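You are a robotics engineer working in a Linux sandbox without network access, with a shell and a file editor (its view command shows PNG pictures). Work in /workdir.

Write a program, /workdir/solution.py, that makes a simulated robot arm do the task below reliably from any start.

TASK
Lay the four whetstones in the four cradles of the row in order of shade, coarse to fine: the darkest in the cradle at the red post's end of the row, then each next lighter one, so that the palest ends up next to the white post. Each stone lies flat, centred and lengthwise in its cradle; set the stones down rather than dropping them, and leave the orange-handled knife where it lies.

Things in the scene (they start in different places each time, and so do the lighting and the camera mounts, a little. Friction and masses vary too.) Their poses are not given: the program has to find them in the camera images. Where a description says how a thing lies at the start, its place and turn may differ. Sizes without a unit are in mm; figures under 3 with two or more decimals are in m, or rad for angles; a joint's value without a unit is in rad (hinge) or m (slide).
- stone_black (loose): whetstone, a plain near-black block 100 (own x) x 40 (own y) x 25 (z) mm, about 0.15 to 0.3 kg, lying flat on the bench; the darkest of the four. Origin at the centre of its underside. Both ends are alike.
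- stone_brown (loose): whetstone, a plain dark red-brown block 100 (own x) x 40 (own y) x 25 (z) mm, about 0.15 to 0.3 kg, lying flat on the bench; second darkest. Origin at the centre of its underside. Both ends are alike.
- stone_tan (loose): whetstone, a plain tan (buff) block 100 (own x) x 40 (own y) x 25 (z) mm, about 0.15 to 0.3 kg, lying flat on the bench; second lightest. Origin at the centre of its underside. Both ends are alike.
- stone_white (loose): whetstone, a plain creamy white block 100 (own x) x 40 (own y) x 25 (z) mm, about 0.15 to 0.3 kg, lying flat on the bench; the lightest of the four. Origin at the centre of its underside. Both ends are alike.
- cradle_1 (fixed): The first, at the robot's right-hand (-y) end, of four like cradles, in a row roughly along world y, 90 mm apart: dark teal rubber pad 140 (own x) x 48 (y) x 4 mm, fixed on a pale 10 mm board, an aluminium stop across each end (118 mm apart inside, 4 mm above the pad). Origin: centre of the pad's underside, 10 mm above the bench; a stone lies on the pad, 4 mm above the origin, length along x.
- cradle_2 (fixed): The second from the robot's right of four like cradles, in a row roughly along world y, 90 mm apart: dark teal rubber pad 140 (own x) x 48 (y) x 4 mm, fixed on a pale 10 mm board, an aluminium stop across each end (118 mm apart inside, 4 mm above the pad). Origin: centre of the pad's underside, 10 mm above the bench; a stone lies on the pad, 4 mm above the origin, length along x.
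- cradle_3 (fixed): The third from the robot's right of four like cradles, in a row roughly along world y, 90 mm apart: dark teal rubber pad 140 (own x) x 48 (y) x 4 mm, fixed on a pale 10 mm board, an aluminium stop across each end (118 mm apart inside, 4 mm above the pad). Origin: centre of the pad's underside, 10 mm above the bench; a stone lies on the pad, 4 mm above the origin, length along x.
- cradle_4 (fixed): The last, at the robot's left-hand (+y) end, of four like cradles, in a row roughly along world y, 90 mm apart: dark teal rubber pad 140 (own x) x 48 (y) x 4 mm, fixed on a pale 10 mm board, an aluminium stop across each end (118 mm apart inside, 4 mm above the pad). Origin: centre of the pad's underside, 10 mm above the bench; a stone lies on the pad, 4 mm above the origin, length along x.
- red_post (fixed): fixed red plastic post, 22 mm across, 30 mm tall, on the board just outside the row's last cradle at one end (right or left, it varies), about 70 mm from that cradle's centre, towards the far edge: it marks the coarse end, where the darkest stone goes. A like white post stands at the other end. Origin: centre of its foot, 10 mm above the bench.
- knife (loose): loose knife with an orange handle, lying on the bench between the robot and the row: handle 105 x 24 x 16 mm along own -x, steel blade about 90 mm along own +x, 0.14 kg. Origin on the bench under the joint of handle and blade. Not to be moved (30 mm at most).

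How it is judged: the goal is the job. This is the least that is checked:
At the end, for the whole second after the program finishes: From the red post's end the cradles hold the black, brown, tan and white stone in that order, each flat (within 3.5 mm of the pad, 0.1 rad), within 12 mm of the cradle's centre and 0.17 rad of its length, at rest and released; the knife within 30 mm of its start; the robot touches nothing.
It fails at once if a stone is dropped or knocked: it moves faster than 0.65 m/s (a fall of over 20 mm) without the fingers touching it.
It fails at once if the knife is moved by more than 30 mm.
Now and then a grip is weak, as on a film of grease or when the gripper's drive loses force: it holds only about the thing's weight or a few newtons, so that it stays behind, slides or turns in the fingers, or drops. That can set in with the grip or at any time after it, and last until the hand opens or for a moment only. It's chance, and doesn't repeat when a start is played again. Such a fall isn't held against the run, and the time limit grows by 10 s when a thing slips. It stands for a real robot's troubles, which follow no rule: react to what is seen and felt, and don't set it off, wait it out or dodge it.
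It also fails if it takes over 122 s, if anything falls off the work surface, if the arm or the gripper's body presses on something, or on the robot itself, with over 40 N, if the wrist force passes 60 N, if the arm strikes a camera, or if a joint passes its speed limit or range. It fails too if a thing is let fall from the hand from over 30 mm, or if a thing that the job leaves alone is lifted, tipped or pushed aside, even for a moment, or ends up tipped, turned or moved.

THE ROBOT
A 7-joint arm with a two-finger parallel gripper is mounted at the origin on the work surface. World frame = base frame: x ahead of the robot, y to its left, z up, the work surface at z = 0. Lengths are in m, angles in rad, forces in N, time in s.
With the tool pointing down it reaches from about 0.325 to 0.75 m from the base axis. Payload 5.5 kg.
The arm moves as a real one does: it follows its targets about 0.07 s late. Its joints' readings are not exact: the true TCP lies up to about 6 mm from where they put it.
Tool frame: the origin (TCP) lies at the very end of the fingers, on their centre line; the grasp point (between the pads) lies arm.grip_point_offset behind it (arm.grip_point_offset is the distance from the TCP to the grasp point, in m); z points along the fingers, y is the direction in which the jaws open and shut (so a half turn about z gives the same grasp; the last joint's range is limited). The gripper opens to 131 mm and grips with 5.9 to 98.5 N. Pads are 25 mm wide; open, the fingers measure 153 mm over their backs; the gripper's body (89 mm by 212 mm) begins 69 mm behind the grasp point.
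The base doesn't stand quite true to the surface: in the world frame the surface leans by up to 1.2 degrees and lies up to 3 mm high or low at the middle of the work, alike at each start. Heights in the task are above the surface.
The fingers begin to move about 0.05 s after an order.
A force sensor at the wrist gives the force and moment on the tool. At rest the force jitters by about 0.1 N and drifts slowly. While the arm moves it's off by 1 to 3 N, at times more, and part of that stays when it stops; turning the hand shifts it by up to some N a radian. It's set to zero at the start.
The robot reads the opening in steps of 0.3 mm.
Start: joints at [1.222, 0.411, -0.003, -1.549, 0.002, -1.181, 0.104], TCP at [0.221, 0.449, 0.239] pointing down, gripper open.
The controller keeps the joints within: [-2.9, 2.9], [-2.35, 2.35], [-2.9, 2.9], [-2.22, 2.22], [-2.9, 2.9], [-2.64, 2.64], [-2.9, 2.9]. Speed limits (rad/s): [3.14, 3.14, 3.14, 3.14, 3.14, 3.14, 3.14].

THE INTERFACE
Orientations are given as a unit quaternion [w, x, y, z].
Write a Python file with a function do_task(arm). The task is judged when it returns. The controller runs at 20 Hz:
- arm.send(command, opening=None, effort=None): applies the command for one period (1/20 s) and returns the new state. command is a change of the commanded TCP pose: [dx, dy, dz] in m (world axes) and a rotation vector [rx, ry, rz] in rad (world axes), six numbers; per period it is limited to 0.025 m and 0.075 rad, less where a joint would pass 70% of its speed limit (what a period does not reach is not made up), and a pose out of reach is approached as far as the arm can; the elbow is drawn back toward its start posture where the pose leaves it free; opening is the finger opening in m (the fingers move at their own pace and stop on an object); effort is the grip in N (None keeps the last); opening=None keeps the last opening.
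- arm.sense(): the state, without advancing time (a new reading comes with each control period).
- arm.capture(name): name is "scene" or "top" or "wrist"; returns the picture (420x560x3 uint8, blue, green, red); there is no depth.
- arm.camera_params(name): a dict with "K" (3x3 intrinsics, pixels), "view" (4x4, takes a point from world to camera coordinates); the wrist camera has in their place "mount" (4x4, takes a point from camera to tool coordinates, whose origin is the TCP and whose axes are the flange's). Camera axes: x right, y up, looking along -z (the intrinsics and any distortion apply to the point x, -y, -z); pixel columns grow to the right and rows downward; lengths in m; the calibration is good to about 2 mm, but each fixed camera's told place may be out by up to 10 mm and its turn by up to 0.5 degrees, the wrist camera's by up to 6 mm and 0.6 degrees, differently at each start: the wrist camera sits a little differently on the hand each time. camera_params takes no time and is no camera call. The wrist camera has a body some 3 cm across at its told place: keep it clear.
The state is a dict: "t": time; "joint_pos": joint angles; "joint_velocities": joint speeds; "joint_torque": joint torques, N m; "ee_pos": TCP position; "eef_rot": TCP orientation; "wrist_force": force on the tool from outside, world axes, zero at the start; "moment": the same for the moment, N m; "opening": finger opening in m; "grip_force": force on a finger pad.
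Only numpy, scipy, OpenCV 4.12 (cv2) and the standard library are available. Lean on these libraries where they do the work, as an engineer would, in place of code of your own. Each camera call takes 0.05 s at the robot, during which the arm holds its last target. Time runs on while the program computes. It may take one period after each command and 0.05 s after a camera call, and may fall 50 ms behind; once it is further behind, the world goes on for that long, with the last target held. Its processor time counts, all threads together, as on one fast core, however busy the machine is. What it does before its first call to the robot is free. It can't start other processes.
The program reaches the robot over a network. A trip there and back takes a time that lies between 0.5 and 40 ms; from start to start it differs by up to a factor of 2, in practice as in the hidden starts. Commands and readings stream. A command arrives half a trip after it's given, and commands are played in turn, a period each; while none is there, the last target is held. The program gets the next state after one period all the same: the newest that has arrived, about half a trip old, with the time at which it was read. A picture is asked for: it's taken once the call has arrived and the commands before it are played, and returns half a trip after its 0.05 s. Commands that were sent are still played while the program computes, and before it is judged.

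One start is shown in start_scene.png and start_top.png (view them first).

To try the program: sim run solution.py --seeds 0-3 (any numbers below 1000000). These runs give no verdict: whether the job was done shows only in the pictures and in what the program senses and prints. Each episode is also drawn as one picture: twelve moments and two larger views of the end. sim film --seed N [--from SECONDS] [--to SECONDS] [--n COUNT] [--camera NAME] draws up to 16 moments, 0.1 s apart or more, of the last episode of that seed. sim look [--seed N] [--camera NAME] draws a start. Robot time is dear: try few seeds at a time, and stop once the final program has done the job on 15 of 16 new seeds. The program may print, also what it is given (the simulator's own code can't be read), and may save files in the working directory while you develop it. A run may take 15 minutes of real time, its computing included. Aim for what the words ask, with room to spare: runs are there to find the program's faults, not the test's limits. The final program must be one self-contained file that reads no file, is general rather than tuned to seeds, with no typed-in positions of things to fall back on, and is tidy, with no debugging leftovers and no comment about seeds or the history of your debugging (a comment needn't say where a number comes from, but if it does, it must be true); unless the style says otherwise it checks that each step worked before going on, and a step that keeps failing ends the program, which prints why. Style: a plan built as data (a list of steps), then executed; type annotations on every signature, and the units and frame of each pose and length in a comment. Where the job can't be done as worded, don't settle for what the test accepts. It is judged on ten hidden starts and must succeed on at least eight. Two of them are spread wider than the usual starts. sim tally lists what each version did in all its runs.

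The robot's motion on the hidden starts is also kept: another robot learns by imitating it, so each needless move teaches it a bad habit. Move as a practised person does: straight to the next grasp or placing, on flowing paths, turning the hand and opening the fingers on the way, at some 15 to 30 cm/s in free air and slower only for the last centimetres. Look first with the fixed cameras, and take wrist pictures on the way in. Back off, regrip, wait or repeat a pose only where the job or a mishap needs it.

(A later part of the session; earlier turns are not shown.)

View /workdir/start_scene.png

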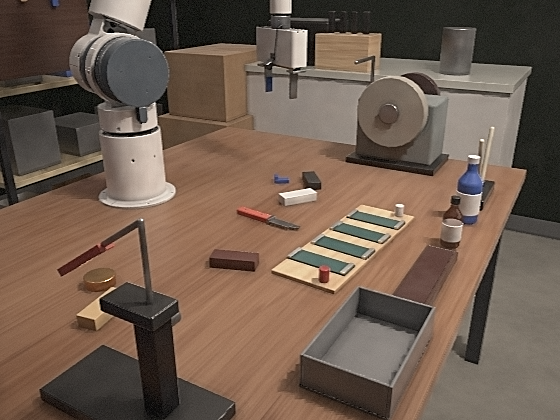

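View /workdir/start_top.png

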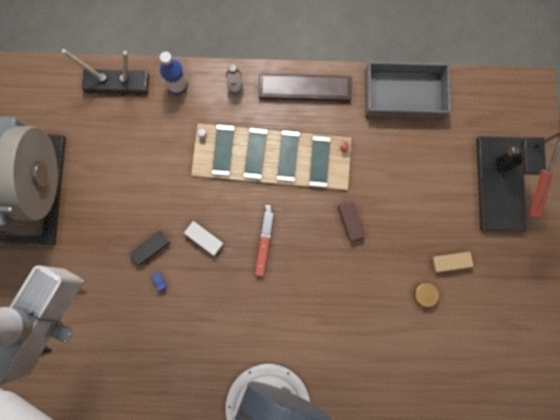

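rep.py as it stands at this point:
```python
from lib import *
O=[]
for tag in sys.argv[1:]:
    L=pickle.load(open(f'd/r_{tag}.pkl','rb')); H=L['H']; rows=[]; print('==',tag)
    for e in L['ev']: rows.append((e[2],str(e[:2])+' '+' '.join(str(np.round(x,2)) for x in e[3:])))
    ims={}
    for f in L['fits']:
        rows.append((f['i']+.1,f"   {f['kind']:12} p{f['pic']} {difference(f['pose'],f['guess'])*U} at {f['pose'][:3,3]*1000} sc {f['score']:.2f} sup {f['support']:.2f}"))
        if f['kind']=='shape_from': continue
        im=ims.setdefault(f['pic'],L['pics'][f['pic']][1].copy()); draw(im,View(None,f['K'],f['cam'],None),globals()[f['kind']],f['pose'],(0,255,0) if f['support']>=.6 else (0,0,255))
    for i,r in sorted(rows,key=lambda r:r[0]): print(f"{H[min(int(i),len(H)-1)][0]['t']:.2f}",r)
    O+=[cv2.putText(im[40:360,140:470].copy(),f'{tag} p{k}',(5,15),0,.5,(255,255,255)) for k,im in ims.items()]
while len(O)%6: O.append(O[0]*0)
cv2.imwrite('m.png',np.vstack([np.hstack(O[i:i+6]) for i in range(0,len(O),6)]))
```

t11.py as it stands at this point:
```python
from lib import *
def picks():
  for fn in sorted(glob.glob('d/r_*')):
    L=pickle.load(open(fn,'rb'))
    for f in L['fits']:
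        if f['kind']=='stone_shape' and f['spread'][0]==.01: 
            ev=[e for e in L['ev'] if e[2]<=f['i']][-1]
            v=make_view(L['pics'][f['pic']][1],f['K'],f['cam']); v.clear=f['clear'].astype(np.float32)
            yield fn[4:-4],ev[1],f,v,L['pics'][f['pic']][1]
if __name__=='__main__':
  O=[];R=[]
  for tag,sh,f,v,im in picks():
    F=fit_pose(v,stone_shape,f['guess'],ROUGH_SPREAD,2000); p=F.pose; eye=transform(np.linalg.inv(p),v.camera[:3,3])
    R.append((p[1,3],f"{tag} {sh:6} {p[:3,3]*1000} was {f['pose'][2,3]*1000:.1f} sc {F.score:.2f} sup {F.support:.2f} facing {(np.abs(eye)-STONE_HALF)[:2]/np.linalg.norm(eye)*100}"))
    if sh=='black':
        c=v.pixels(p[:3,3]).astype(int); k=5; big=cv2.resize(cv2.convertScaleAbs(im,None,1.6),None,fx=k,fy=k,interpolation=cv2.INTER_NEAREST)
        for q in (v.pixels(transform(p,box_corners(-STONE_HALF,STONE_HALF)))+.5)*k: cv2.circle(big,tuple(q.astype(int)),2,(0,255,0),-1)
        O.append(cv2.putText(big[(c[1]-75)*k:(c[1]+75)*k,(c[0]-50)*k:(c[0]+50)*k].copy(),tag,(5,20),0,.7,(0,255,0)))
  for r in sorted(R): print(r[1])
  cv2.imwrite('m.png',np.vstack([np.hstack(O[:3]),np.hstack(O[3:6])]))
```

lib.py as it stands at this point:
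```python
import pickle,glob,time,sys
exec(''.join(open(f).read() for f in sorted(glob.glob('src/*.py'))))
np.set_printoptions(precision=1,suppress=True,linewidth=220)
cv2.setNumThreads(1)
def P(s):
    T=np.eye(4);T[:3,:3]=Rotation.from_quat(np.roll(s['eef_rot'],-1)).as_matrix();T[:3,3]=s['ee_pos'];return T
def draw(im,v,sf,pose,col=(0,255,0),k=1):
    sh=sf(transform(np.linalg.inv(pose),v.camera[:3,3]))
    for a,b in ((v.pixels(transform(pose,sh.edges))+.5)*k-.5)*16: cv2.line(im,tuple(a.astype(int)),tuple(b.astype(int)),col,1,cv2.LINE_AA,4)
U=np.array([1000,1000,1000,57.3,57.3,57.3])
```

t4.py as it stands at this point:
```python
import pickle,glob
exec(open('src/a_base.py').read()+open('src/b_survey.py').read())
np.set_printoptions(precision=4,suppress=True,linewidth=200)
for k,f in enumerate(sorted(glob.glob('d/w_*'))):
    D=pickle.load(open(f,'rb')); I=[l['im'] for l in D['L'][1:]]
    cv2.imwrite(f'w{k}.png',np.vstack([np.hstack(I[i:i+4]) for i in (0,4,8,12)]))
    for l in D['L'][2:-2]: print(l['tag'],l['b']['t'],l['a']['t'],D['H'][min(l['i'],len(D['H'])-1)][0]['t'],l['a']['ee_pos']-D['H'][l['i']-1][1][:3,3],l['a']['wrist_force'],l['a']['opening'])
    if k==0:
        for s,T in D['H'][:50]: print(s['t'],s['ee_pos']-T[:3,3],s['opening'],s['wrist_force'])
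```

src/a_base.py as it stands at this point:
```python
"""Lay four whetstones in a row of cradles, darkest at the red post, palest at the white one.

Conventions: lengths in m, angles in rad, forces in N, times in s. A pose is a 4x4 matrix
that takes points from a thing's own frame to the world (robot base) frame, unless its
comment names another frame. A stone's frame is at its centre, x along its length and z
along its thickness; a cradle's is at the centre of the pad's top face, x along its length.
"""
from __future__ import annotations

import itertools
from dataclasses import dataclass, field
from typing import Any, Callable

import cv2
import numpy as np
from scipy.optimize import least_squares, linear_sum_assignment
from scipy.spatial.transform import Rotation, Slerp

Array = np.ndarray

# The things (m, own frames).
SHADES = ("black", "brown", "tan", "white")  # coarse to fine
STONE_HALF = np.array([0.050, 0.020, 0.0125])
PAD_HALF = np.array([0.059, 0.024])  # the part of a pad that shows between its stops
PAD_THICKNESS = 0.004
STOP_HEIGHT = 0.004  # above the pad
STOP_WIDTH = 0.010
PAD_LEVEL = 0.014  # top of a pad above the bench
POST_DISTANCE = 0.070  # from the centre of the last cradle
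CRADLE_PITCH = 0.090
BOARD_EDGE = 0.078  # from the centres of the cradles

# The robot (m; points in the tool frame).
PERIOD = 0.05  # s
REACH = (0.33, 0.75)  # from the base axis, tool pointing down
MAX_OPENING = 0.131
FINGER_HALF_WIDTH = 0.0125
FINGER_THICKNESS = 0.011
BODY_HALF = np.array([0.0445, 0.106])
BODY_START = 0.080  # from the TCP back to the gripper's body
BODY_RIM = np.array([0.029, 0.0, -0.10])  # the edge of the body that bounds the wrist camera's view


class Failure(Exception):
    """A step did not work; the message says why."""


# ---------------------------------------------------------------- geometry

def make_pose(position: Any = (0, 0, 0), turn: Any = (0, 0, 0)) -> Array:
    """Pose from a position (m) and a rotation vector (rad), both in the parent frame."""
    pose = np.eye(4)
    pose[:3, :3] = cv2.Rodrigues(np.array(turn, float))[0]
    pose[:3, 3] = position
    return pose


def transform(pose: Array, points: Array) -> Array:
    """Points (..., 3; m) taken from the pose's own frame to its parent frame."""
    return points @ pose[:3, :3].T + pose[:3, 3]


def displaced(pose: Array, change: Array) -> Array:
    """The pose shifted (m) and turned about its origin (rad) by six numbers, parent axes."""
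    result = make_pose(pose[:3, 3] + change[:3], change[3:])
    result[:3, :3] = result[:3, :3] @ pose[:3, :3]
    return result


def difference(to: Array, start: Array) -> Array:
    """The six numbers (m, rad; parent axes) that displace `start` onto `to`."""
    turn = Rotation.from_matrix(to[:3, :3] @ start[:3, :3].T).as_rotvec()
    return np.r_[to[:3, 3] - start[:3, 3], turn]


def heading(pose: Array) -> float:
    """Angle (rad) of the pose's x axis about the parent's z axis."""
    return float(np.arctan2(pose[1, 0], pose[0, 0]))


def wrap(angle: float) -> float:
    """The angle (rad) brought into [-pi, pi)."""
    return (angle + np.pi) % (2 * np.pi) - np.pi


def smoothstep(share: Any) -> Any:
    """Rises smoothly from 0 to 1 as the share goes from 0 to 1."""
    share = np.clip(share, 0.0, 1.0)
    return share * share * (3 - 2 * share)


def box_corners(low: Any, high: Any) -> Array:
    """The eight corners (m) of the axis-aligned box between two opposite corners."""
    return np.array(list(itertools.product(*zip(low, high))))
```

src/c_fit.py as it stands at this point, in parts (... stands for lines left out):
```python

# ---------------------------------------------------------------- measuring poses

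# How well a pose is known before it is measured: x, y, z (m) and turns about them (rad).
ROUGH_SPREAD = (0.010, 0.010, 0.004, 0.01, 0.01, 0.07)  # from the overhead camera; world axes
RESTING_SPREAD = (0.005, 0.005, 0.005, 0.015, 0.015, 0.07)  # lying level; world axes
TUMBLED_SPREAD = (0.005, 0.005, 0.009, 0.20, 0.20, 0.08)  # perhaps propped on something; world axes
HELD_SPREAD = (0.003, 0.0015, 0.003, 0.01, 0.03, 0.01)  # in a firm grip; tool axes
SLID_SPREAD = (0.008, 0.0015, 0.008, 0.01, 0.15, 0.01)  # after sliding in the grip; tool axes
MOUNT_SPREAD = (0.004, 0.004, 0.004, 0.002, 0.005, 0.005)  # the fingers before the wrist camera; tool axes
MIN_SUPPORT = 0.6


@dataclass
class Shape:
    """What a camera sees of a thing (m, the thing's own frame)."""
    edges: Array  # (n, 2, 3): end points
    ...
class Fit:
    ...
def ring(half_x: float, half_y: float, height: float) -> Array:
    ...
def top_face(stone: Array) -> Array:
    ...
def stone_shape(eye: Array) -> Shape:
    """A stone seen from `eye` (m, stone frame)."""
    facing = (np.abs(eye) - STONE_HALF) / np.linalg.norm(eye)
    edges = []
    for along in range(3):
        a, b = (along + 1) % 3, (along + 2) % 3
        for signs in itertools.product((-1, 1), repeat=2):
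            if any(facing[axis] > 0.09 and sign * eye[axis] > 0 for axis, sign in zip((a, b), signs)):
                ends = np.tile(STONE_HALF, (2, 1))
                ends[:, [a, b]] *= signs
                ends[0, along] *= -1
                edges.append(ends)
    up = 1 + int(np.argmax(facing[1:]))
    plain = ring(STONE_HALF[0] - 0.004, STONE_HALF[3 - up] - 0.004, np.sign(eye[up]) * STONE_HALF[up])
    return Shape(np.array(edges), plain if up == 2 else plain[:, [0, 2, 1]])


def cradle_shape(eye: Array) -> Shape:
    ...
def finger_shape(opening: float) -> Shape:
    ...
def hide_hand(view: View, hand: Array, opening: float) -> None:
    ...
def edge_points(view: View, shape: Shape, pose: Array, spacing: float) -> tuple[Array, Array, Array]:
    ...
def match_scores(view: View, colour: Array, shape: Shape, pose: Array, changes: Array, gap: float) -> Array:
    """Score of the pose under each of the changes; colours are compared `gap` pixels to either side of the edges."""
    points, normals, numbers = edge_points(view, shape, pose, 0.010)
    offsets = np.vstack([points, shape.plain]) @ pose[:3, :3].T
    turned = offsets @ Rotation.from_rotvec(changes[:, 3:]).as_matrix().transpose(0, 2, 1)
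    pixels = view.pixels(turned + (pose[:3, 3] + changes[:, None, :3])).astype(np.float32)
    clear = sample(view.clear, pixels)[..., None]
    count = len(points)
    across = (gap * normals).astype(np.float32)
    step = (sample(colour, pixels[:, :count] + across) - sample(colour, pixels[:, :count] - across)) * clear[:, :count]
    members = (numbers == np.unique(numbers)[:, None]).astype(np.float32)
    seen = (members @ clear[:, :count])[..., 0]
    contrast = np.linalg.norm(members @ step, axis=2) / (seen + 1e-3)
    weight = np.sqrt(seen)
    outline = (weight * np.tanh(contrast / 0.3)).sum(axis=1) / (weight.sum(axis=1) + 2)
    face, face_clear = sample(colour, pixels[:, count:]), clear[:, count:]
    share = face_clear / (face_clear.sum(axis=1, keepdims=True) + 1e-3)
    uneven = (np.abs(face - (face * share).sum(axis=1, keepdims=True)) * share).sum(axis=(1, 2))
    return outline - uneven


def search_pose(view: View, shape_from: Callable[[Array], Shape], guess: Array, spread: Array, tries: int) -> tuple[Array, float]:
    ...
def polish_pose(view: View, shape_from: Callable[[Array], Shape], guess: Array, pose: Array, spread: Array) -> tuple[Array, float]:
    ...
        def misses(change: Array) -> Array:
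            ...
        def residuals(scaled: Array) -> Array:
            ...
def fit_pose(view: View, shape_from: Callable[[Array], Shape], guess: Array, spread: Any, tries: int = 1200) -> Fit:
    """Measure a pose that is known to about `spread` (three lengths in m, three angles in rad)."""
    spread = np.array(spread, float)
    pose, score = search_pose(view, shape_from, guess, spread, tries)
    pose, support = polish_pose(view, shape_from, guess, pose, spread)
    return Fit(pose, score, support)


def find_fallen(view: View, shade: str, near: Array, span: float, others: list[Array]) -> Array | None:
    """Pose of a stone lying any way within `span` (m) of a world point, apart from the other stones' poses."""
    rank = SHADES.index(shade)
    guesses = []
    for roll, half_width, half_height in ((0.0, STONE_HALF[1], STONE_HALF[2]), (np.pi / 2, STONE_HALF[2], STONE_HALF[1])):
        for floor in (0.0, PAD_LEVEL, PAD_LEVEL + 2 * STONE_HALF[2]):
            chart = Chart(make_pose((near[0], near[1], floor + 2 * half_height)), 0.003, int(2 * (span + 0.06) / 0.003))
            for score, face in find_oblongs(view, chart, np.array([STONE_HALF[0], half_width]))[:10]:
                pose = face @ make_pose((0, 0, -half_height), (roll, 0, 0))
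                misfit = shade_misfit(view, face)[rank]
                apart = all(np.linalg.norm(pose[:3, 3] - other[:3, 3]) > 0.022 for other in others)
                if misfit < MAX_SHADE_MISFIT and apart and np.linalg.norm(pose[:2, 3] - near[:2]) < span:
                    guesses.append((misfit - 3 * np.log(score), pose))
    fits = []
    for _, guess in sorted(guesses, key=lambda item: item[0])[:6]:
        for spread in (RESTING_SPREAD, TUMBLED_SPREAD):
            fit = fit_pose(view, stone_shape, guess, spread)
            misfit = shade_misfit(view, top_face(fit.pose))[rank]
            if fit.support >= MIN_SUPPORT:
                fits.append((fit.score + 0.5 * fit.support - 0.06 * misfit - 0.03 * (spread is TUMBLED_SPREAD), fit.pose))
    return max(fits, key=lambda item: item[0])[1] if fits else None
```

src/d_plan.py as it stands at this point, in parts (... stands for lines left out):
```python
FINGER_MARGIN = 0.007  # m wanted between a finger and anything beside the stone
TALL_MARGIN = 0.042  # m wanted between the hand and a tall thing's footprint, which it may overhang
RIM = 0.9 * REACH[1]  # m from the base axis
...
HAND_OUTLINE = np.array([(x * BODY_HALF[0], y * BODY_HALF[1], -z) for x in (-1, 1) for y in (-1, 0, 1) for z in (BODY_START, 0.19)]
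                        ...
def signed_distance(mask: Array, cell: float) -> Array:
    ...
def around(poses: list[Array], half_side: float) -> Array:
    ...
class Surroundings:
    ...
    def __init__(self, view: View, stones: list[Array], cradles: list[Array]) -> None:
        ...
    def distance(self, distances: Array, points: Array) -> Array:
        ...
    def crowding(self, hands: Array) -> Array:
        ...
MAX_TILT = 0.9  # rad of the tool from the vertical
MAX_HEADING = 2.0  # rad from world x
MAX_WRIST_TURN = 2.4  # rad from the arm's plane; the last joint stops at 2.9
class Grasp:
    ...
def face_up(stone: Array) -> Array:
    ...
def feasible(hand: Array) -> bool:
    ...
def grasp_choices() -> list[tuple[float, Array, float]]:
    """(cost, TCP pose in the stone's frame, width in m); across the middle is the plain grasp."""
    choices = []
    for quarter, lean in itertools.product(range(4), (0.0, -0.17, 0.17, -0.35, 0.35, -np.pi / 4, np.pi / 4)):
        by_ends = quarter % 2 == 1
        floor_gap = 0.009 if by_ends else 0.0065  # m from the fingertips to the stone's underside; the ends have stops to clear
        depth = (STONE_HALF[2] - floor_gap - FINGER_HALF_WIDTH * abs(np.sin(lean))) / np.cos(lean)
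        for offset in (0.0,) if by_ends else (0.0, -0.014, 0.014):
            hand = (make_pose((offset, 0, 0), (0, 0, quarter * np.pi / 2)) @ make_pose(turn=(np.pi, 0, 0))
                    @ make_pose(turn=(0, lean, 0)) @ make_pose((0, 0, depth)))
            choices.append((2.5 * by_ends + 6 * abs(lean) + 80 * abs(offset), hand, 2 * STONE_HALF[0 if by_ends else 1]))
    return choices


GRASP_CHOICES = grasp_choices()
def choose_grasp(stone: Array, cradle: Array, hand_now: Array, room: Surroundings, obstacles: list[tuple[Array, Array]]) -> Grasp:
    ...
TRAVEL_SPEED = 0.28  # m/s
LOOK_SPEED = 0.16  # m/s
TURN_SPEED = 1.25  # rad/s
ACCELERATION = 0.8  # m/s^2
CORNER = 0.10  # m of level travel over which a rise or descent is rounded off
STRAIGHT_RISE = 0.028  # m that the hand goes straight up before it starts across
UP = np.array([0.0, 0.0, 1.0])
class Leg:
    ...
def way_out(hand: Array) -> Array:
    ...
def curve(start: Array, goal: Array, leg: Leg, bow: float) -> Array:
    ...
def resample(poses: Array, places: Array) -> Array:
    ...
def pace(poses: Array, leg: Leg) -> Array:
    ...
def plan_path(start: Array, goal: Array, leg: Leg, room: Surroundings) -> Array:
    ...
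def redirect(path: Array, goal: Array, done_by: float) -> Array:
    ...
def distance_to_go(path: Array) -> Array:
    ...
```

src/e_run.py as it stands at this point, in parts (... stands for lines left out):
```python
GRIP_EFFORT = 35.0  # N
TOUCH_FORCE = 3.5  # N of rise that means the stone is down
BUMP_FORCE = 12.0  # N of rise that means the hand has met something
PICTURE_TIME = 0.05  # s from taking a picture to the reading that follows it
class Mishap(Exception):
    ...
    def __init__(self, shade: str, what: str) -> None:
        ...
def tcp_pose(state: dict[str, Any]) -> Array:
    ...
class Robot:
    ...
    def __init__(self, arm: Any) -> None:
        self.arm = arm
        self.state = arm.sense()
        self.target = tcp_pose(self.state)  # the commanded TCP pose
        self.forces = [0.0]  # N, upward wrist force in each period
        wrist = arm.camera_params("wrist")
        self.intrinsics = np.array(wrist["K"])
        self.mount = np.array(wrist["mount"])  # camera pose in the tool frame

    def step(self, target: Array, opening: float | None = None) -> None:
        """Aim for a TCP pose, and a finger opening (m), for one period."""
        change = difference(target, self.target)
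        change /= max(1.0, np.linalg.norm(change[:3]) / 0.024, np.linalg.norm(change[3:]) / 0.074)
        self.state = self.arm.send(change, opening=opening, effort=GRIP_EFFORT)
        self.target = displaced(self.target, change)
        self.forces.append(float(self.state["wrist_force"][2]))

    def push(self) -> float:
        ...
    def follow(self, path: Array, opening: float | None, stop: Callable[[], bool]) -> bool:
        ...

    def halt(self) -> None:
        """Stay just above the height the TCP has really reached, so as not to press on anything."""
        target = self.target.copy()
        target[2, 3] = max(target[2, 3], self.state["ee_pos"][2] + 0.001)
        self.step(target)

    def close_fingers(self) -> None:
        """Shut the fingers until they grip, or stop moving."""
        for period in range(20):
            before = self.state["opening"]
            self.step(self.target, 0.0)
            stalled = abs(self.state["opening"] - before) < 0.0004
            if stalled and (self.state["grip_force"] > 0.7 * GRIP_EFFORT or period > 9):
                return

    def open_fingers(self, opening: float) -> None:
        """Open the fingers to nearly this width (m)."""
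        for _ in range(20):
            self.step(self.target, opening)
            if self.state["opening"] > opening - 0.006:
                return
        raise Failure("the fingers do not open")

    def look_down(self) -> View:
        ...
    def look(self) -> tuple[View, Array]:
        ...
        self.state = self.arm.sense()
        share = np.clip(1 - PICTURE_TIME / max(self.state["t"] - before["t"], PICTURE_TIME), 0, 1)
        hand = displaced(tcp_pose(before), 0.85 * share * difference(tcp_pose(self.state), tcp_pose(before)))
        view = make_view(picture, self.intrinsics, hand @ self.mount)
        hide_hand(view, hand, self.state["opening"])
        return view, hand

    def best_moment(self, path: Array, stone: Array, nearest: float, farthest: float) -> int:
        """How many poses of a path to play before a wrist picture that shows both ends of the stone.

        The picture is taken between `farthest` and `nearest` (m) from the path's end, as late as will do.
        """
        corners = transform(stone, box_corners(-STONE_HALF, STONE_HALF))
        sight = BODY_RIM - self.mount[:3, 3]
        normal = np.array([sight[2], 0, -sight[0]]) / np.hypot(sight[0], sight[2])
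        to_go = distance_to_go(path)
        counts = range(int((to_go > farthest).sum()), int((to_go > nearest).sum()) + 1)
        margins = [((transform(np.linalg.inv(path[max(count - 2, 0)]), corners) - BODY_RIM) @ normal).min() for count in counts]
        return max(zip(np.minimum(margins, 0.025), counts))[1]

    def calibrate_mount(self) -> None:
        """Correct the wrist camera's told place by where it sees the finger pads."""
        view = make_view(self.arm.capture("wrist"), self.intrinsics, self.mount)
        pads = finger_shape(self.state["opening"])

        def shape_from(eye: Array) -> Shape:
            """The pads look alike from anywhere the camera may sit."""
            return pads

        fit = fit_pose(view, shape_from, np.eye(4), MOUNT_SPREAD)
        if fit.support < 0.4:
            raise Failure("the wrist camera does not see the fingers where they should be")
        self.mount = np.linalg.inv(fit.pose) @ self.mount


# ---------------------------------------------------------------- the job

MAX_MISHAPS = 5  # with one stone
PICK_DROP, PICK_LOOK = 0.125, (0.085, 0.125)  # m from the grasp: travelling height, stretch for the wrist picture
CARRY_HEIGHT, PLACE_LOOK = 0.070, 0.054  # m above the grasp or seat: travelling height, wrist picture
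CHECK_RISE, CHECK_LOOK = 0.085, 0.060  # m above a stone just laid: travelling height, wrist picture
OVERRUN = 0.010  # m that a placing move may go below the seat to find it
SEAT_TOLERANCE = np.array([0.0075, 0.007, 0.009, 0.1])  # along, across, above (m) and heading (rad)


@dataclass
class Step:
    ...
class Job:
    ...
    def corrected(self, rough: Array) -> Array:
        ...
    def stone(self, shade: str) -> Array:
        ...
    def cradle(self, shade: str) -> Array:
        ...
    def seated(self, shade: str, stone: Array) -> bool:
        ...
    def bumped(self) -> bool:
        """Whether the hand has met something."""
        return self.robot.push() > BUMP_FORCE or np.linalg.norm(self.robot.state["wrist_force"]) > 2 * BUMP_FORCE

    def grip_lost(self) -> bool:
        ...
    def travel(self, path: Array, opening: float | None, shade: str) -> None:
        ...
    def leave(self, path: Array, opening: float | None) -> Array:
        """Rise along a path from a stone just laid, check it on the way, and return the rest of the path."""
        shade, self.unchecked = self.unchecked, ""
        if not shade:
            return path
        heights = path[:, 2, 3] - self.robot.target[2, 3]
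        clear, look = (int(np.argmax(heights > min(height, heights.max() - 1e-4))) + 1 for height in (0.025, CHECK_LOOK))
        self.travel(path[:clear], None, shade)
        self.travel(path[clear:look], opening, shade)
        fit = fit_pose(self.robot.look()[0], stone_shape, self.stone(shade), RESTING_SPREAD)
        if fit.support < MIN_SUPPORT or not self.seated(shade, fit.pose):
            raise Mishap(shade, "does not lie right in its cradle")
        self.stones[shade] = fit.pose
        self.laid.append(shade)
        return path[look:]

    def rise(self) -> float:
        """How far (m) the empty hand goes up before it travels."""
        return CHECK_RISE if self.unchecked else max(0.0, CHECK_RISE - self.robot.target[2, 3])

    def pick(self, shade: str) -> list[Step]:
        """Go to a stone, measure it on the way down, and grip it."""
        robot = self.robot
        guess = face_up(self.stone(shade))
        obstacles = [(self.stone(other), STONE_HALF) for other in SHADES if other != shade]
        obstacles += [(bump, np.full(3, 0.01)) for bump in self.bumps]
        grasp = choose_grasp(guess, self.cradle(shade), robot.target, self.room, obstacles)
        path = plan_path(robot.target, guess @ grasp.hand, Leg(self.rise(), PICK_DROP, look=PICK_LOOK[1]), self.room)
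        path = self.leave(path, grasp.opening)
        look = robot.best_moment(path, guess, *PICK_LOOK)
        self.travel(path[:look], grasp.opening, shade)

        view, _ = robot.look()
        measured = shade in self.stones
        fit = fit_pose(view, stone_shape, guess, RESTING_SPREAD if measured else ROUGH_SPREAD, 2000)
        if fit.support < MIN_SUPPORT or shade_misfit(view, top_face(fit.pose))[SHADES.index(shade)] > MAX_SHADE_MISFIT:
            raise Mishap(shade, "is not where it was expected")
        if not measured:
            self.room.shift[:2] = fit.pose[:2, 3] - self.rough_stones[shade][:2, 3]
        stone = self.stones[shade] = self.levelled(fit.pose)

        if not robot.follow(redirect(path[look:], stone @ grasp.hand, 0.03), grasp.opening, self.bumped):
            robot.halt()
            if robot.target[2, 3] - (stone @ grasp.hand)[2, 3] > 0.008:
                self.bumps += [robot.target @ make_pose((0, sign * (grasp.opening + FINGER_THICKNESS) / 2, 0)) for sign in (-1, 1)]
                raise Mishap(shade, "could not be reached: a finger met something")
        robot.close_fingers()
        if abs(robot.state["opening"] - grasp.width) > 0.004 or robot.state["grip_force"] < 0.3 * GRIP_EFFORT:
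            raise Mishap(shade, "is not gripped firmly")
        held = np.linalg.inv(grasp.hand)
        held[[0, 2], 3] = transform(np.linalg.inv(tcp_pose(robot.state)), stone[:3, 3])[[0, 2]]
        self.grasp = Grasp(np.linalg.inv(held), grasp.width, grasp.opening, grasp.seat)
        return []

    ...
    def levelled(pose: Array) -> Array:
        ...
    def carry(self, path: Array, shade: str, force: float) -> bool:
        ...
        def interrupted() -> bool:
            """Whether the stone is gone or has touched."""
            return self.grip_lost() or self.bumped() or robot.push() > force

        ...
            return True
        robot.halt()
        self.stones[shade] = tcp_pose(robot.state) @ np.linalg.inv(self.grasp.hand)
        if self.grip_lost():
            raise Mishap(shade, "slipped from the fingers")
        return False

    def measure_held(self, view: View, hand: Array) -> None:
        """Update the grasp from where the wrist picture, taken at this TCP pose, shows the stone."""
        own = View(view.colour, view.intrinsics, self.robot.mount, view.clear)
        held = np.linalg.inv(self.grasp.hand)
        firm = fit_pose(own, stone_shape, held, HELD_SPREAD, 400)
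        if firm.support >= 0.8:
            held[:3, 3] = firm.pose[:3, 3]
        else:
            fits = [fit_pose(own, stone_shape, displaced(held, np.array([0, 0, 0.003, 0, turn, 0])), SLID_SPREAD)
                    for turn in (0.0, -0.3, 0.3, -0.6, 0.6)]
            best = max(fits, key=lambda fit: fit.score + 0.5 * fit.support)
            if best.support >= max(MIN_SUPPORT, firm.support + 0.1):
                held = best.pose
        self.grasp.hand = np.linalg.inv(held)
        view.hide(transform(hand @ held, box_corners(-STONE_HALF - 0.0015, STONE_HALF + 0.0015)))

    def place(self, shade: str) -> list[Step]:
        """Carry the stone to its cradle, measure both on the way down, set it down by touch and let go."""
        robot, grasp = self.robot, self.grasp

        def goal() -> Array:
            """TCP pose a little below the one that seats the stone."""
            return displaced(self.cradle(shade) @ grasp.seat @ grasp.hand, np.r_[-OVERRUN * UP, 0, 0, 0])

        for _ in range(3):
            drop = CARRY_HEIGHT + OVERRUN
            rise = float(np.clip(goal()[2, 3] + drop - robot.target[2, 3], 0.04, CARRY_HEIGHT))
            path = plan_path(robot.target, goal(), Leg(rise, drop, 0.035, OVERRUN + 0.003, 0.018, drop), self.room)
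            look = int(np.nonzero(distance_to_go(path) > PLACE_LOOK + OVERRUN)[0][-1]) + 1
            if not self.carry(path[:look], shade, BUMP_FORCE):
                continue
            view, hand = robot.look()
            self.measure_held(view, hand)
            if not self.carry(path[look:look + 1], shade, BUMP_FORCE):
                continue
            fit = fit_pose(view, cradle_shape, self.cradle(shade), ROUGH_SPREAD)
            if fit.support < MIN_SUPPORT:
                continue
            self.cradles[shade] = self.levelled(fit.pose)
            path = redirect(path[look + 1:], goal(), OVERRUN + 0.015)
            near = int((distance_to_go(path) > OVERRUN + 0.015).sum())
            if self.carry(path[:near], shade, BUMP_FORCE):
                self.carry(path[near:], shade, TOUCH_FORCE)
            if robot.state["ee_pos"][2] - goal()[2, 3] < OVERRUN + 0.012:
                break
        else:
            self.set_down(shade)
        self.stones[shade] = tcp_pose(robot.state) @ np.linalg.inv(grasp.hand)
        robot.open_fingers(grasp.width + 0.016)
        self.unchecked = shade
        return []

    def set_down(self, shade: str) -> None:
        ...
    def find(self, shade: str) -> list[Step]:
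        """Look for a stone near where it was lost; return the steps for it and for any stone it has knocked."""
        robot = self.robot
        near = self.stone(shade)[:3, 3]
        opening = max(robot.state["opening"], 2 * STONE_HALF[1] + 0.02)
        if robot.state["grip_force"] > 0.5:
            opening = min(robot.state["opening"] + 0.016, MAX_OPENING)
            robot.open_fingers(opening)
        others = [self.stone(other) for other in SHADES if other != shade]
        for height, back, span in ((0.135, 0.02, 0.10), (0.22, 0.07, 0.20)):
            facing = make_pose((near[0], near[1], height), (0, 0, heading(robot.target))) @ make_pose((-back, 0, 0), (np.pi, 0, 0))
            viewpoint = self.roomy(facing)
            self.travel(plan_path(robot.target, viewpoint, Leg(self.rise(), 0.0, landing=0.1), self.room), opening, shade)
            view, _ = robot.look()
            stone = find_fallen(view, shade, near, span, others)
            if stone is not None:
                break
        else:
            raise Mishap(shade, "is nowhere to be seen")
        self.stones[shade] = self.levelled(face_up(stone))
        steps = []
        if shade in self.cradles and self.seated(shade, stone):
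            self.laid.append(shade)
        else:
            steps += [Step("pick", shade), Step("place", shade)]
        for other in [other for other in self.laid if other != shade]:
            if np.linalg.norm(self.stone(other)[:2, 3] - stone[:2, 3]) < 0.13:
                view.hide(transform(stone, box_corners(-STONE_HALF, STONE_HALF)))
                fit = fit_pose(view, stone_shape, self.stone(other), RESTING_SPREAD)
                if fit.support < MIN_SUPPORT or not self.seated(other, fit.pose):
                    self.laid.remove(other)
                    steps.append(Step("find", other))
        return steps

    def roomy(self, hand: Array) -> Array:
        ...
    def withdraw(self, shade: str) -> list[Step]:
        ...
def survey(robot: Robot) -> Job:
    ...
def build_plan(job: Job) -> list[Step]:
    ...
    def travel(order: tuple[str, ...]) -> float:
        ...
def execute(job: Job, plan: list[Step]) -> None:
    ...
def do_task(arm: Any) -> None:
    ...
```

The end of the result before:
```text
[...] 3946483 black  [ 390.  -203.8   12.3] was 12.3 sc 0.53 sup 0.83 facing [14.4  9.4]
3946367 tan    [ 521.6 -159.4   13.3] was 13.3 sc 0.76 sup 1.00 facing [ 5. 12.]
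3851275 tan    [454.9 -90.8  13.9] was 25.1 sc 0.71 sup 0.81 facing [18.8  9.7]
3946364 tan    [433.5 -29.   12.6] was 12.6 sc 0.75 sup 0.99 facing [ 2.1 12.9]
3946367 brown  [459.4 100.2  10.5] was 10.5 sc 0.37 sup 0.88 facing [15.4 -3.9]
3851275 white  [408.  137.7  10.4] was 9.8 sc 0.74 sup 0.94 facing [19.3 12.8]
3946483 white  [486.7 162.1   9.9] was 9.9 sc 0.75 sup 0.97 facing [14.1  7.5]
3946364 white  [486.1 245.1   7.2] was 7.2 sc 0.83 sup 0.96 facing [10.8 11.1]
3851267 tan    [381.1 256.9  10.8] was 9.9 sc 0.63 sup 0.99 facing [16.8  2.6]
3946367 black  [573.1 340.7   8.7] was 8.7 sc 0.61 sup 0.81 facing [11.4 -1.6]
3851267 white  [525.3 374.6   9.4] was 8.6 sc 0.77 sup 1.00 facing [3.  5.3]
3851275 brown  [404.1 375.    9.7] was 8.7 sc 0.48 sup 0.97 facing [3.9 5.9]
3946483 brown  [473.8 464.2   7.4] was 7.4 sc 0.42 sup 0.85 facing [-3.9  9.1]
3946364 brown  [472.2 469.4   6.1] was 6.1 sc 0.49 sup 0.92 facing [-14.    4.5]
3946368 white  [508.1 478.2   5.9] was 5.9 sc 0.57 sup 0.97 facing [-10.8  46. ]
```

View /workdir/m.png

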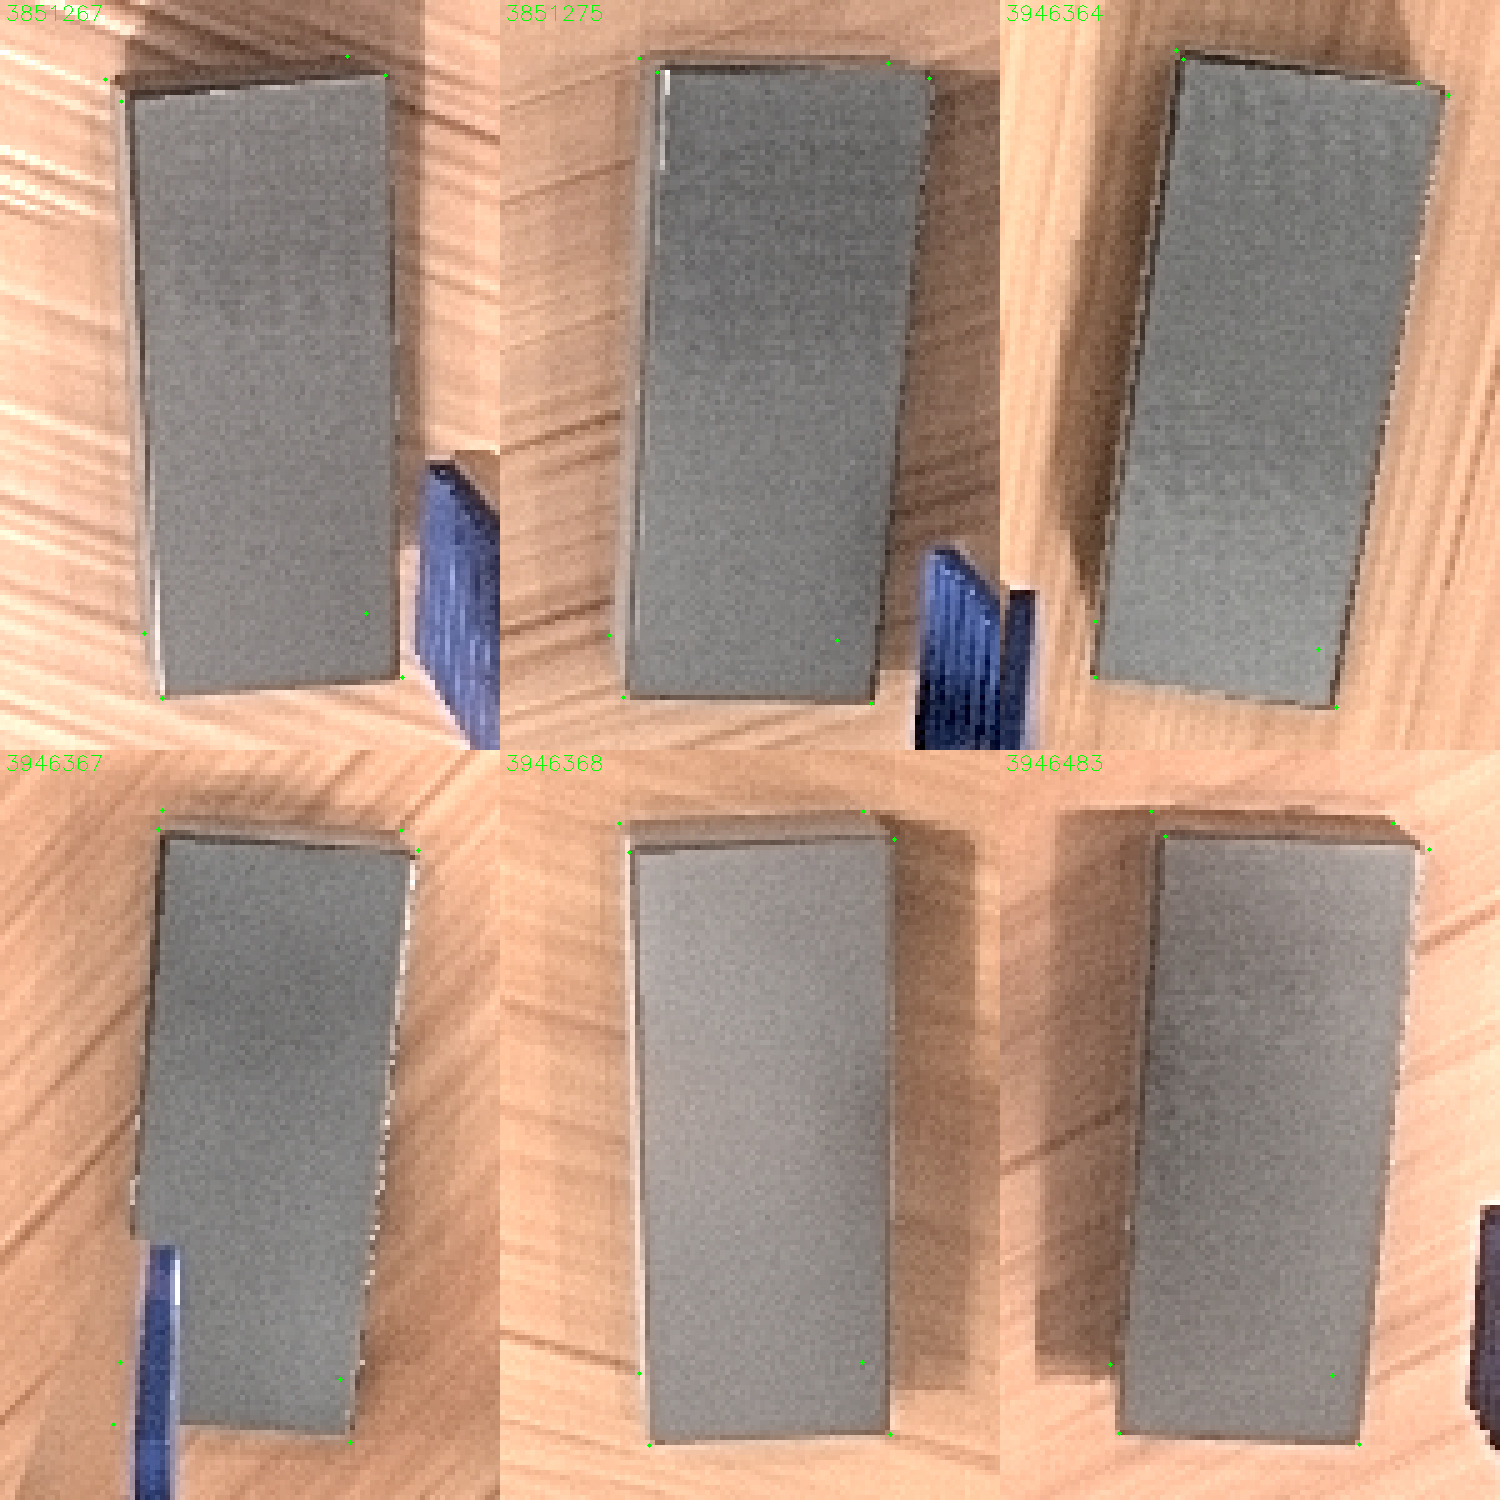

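```bash
cd /workdir; cat > ed.py <<'E'
def rep(f,*pairs):
    s=open(f).read()
    for a,b in pairs:
        if isinstance(a,tuple):
            i=s.index(a[0]); j=s.index(a[1],i); s=s[:i]+b+s[j:]
        else:
            assert a in s,(f,a)
            s=s.replace(a,b)
    open(f,'w').write(s)
E
python3 - <<'E'
from ed import rep
rep('src/a_base.py',("PAD_HALF =","STONE_BEVEL = 0.0004  # by which the rounded edges seem to lie inside the faces\nPAD_HALF ="))
rep('src/c_fit.py',
("ends = np.tile(STONE_HALF, (2, 1))","ends = np.tile(STONE_HALF - STONE_BEVEL, (2, 1))"),
("ring(STONE_HALF[0] - 0.004, STONE_HALF[3 - up] - 0.004,","ring(STONE_HALF[0] - 0.003, STONE_HALF[3 - up] - 0.003,"),
("    uneven = (np.abs(face - (face * share).sum(axis=1, keepdims=True)) * share).sum(axis=(1, 2))\n    return outline - uneven\n",
 "    uneven = np.sqrt(((face - (face * share).sum(axis=1, keepdims=True)) ** 2 * share).sum(axis=1))\n    return outline - uneven @ [0.3, 1.3, 1.3]  # shadows may vary the brightness of a face, but hardly its hue\n"),
("TUMBLED_SPREAD =","LAID_SPREAD = (0.003, 0.003, 0.0015, 0.015, 0.015, 0.03)  # set down by touch; world axes\nTUMBLED_SPREAD ="),
(("def find_fallen","\n\n\n") if 0 else "XXX","XXX") if 0 else ("MIN_SUPPORT = 0.6","MIN_SUPPORT = 0.6"),
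)
s=open('src/c_fit.py').read()
s=s[:s.index("def find_fallen")]+'''def could_rest(stone: Array, others: list[Array]) -> bool:
    """Whether the bench, the row or one of the other stones could be carrying a stone with this pose."""
    lowest = transform(stone, box_corners(-STONE_HALF, STONE_HALF))[:, 2].min()
    on_another = any(np.all(np.abs(transform(np.linalg.inv(other), stone[:3, 3])[:2]) < STONE_HALF[:2] + 0.005) for other in others)
    return -0.012 < lowest < PAD_LEVEL + 0.009 + 2 * STONE_HALF[2] * on_another


def find_fallen(view: View, shade: str, last: Array, span: float, others: list[Array]) -> Array | None:
    """Pose of a stone lying any way within `span` (m) of its last known pose, given the other stones' poses."""
    rank = SHADES.index(shade)

    def plausible(stone: Array) -> bool:
        """Whether this could be the stone, rather than something else."""
        apart = all(np.linalg.norm(stone[:3, 3] - other[:3, 3]) > 0.022 for other in others)
        return (apart and np.linalg.norm(stone[:2, 3] - last[:2, 3]) < span and could_rest(stone, others)
                and shade_misfit(view, top_face(stone))[rank] < MAX_SHADE_MISFIT)

    ranked = []
    for roll, half_width, half_height in ((0.0, STONE_HALF[1], STONE_HALF[2]), (np.pi / 2, STONE_HALF[2], STONE_HALF[1])):
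        for floor in (0.0, PAD_LEVEL, PAD_LEVEL + 2 * STONE_HALF[2]):
            chart = Chart(make_pose((*last[:2, 3], floor + 2 * half_height)), 0.003, int(2 * (span + 0.06) / 0.003))
            for score, face in find_oblongs(view, chart, np.array([STONE_HALF[0], half_width]))[:8]:
                guess = face @ make_pose((0, 0, -half_height), (roll, 0, 0))
                if floor > PAD_LEVEL and not could_rest(guess, others):  # then it may lean on something
                    guess[2, 3] -= STONE_HALF[2] + 0.005
                if plausible(guess):
                    ranked.append((shade_misfit(view, face)[rank] - 3 * np.log(score), guess))
    trials = [(guess, spread) for _, guess in sorted(ranked, key=lambda item: item[0])[:5] for spread in (RESTING_SPREAD, TUMBLED_SPREAD)]
    if plausible(last):
        trials.append((last, LAID_SPREAD))
    fits = []
    for guess, spread in trials:
        fit = fit_pose(view, stone_shape, guess, spread)
        if fit.support >= MIN_SUPPORT and plausible(fit.pose):
            misfit = shade_misfit(view, top_face(fit.pose))[rank]
            fits.append((fit.score + 0.5 * fit.support - 0.06 * misfit - 0.06 * (spread is TUMBLED_SPREAD), fit.pose))
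    return max(fits, key=lambda item: item[0])[1] if fits else None

'''
open('src/c_fit.py','w').write(s)
rep('src/d_plan.py',("0.009 if by_ends else 0.0065","0.009 if by_ends else 0.007"))
rep('src/e_run.py',
("        self.target = displaced(self.target, change)\n","        self.target = displaced(self.target, change)\n        self.rising = change[2] > np.linalg.norm(change[:2])\n"),
("        self.forces = [0.0]","        self.rising = False\n        self.forces = [0.0]"),
('self.state["ee_pos"][2] + 0.001)','self.state["ee_pos"][2] + 0.0015)'),
(("    def close_fingers","    def open_fingers"),'''    def close_fingers(self) -> None:
        """Shut the fingers until they grip or stall, giving way upward if they rub on something."""
        for period in range(20):
            before = self.state["opening"]
            self.step(displaced(self.target, np.r_[0.001 * UP * (self.push() > TOUCH_FORCE), 0, 0, 0]), 0.0)
            closed = before - self.state["opening"]
            if (self.state["grip_force"] > 0.8 * GRIP_EFFORT and period > 1) or (closed < 0.0004 and period > 7):
                return

'''),
(("    def best_moment","    def calibrate_mount"),'''    def best_moment(self, path: Array, points: Array, enough: float, stretch: tuple[float, float, float],
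                    opening: float, held: Array | None = None) -> int:
        """How many poses of a path to play before a wrist picture that shows `enough` (a share) of these world points.

        `stretch` is the nearest, the preferred and the farthest distance (m) from the path's end;
        `opening` (m) and `held` (a stone's pose in the tool frame) tell what is in the camera's way.
        """
        blank = View(np.zeros(0), self.intrinsics, self.mount, np.ones(self.picture_size, np.float32))
        hide_hand(blank, np.eye(4), opening)
        if held is not None:
            blank.hide(transform(held, box_corners(-STONE_HALF - 0.002, STONE_HALF + 0.002)))
        to_go = distance_to_go(path)
        options = []
        for count in range(int((to_go > stretch[2]).sum()), max(int((to_go > stretch[0]).sum()), 1) + 1):
            lagging = max(count - 2, 0)  # the arm is about a period behind its target
            share = sample(blank.clear, blank.pixels(transform(np.linalg.inv(path[lagging]), points))).mean()
            options.append((min(round(float(share), 2), enough), -abs(to_go[lagging] - stretch[1]), count))
        return max(options)[2]

'''),
("        view = make_view(self.arm.capture(\"wrist\"), self.intrinsics, self.mount)\n","        view = make_view(self.arm.capture(\"wrist\"), self.intrinsics, self.mount)\n        self.picture_size = view.clear.shape\n"),
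("        self.mount = np.array(wrist","        self.picture_size = (0, 0)  # rows and columns, known from the first wrist picture on\n        self.mount = np.array(wrist"),
(("PICK_DROP, PICK_LOOK","CHECK_RISE"),'''PICK_DROP = 0.125  # m above the grasp: travelling height of the empty hand
CARRY_HEIGHT = 0.070  # m above the grasp or the seat
PICK_LOOK = (0.075, 0.095, 0.135)  # m before the grasp: nearest, preferred and farthest place for the wrist picture
PLACE_LOOK = (0.045, 0.072, 0.20)  # likewise, before the end of a placing move
'''),
("look=PICK_LOOK[1])","look=PICK_LOOK[2])"),
("robot.best_moment(path, guess, *PICK_LOOK)","robot.best_moment(path, transform(top_face(guess), ring(0.062, 0.026, 0.0)), 1.0, PICK_LOOK, grasp.opening)"),
("            look = int(np.nonzero(distance_to_go(path) > PLACE_LOOK + OVERRUN)[0][-1]) + 1\n","            outline = transform(self.cradle(shade), ring(*PAD_HALF, 0.0))\n            look = robot.best_moment(path, outline, 0.4, PLACE_LOOK, grasp.width, np.linalg.inv(grasp.hand))\n"),
('''        """Whether the hand has met something."""
        return self.robot.push() > BUMP_FORCE or np.linalg.norm(self.robot.state["wrist_force"]) > 2 * BUMP_FORCE''',
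'''        """Whether the hand has met something on its way across or down."""
        robot = self.robot
        return not robot.rising and (robot.push() > BUMP_FORCE or np.linalg.norm(robot.state["wrist_force"]) > 2 * BUMP_FORCE)'''),
("self.bumped() or robot.push() > force","self.bumped() or (not robot.rising and robot.push() > force)"),
("stone_shape, self.stone(shade), RESTING_SPREAD)","stone_shape, self.stone(shade), LAID_SPREAD)"),
("stone_shape, self.stone(other), RESTING_SPREAD)","stone_shape, self.stone(other), LAID_SPREAD)"),
("find_fallen(view, shade, near, span, others)","find_fallen(view, shade, self.stone(shade), span, others)"),
("RESTING_SPREAD if measured else","LAID_SPREAD if measured else"),
(("    def measure_held","        self.grasp.hand = np"),'''    def measure_held(self, view: View, hand: Array, doubted: bool) -> None:
        """Update the grasp from where the wrist picture, taken at this TCP pose, shows the stone."""
        own = View(view.colour, view.intrinsics, self.robot.mount, view.clear)
        held = np.linalg.inv(self.grasp.hand)
        firm = slid = fit_pose(own, stone_shape, held, HELD_SPREAD, 400)
        if doubted or firm.support < MIN_SUPPORT:
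            fits = [fit_pose(own, stone_shape, displaced(held, np.array([0, 0, 0.003, 0, turn, 0])), SLID_SPREAD)
                    for turn in (0.0, -0.3, 0.3, -0.6, 0.6)]
            slid = max(fits, key=lambda fit: fit.score + 0.5 * fit.support)
        if slid.support >= max(0.7, firm.support + 0.15):
            held = slid.pose
        elif firm.support >= MIN_SUPPORT:
            held = displaced(held, np.r_[firm.pose[:3, 3] - held[:3, 3], 0, 0, 0])
'''),
("for _ in range(3):\n            drop","for attempt in range(3):\n            drop"),
("self.measure_held(view, hand)","self.measure_held(view, hand, attempt > 0)"),
)
E
python3 t11.py | awk '{print $1,$2,$3,$4,$5,$6,$7,$8,$9,$10,$11,$12}'
cat > t12.py <<'E'
from lib import *
for fn in sorted(glob.glob('d/r_*')):
    L=pickle.load(open(fn,'rb'))
    for e in L['ev']:
        if e[0]=='rel':
            f=[f for f in L['fits'] if f['i']>e[2]][0]
            v=make_view(L['pics'][f['pic']][1],f['K'],f['cam']); v.clear=f['clear'].astype(np.float32)
            F=fit_pose(v,stone_shape,f['guess'],LAID_SPREAD); c=L['cradles'][e[1]]@make_pose((0,0,.0125))
            s=f"{fn[4:-4]} {e[1]:6} {transform(np.linalg.inv(c),F.pose[:3,3])*1000} sc {F.score:.2f} sup {F.support:.2f}"
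            far=f['guess'].copy(); far[:3,3]+=[.02,.01,.05]
            t=time.time();q=find_fallen(v,e[1],far,.1,[x for k,x in L['stones'].items() if k!=e[1]])
            print(s,' find:',None if q is None else (transform(np.linalg.inv(c),q[:3,3])*1000,round(np.degrees(np.arccos(abs(q[2,2]))))),round(time.time()-t,2))
E
python3 t12.py
```

```text
3946368 tan [ 497.3 -377.4 21.5] was 18.7 sc 0.64 sup 0.94
3851267 black [ 492.7 -358. 18.3] was 16.7 sc 0.56 sup 0.91
3946367 white [ 480.6 -351.2 20.9] was 18.0 sc 0.78 sup 0.95
3946364 black [ 622. -326. 13.5] was 11.0 sc 0.65 sup 0.98
3851275 black [ 589.2 -314.5 17.1] was 14.6 sc 0.56 sup 0.90
3946483 tan [ 486.1 -312.9 19.1] was 15.7 sc 0.58 sup 0.98
3851267 brown [ 372.8 -215.8 16.8] was 14.9 sc 0.45 sup 0.86
3946368 black [ 429.4 -212.3 17.1] was 14.9 sc 0.53 sup 1.00
3946483 black [ 390.8 -203.8 14.9] was 12.3 sc 0.57 sup 0.83
3946367 tan [ 522.4 -160.1 16.8] was 13.3 sc 0.76 sup 1.00
3851275 tan [456.2 -90.9 17.3] was 25.1 sc 0.69 sup 0.84 facing
3946364 tan [434.3 -29.7 16.2] was 12.6 sc 0.76 sup 0.99 facing
3946367 brown [459.8 100.8 12.7] was 10.5 sc 0.41 sup 0.81 facing
3851275 white [409.4 137.4 14.1] was 9.8 sc 0.74 sup 0.94 facing
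3946483 white [487.7 161.9 13. ] was 9.9 sc 0.75 sup 0.97
3946364 white [486.8 244.3 10.5] was 7.2 sc 0.84 sup 0.96 facing
3851267 tan [380.7 257.9 14. ] was 9.9 sc 0.66 sup 0.99
3946367 black [573.1 340.4 8.6] was 8.7 sc 0.59 sup 0.87 facing
3851275 brown [404.6 374.8 12.3] was 8.7 sc 0.47 sup 0.95 facing
3851267 white [525.9 374.8 12.5] was 8.6 sc 0.78 sup 1.00 facing
3946483 brown [473.6 464.8 10. ] was 7.4 sc 0.44 sup 0.91
3946364 brown [472.1 469.4 8.5] was 6.1 sc 0.52 sup 0.82 facing
3946368 white [509.2 476.9 8.6] was 5.9 sc 0.66 sup 0.97 facing
3851267 tan    [1.7 0.9 0.6] sc 0.73 sup 1.00  find: (array([2. , 1.2, 3. ]), 0) 0.32
3851267 black  [-1.1 -1.7 -2.5] sc 0.53 sup 0.89  find: (array([-0.7, -1.2,  0.4]), 0) 0.3
3851267 white  [ 0.9 -0.1  1. ] sc 0.76 sup 0.86  find: (array([ 1.2, -0.4,  1. ]), 2) 0.31
3851267 brown  [ 0.3 -0.4 -0.2] sc 0.58 sup 0.89  find: (array([1.1, 0.6, 5.8]), 0) 0.32
3851275 brown  [-0.6 -1.1  1.6] sc 0.57 sup 0.96  find: (array([-0.6, -1.1,  1.6]), 0) 0.32
3851275 black  [-1.6 -1.4  0.8] sc 0.56 sup 0.78  find: (array([ 0.5, -1.2,  5. ]), 0) 0.31
3851275 tan    [ 1.3 -1.3  6.2] sc 0.69 sup 1.00  find: (array([ 0.8, -1.5,  4.4]), 0) 0.31
3851275 white  [-1.1  0.9  1.2] sc 0.70 sup 0.98  find: (array([-0.7,  1.3,  3.9]), 0) 0.32
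3946364 brown  [ 1.8 -0.3  0.5] sc 0.66 sup 0.95  find: (array([ 1.8, -0.3,  2.5]), 0) 0.32
3946364 tan    [ 1.7 -1.   4.4] sc 0.71 sup 0.99  find: (array([ 1.8, -0.9,  5.2]), 0) 0.31
3946364 black  [ 0.5  0.1 -2.6] sc 0.61 sup 0.92  find: (array([ 0.9,  0.3, -1.3]), 0) 0.33
3946364 white  [ 2.4 -0.3  3.6] sc 0.76 sup 1.00  find: (array([ 2.9, -0.1,  5.5]), 0) 0.3
3946367 black  [ 1.2 -0.5  1. ] sc 0.63 sup 0.89  find: (array([ 2.1, -0.1,  3.6]), 0) 0.31
3946367 white  [ 2.3  0.3 -1.8] sc 0.75 sup 1.00  find: (array([2.6, 0.9, 1.8]), 0) 0.31
3946367 brown  [ 1.  -0.6 -0.1] sc 0.67 sup 0.88  find: (array([ 1.5, -0.2,  1.7]), 0) 0.32
3946367 tan    [ 2.1  0.7 -0.7] sc 0.58 sup 0.95  find: (array([ 2.3,  0.8, -0.4]), 0) 0.31
3946368 white  [ 2.7 -3.2 -0.1] sc 0.66 sup 1.00  find: (array([ 2.7, -3.3,  0.1]), 1) 0.32
3946368 tan    [1.8 0.1 1.8] sc 0.55 sup 0.83  find: (array([2.4, 0.3, 3.6]), 0) 0.3
3946368 black  [7.1 1.5 2.6] sc 0.35 sup 0.76  find: (array([ 3.3,  0.5, -5.8]), 0) 0.3
3946483 brown  [ 2.5 -1.2 -2.2] sc 0.57 sup 0.92  find: (array([ 3.1, -1.6, -3.7]), 1) 0.33
3946483 white  [ 3.   0.3 -0.6] sc 0.55 sup 0.96  find: (array([3.6, 0.6, 3.5]), 0) 0.32
3946483 tan    [ 2.  -0.4  0.9] sc 0.53 sup 0.87  find: (array([ 2.1, -0.4,  1.3]), 0) 0.31
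3946483 black  [ 2.2 -0.  -2.1] sc 0.39 sup 0.90  find: (array([ 2. , -0.1, -2.6]), 0) 0.3
```

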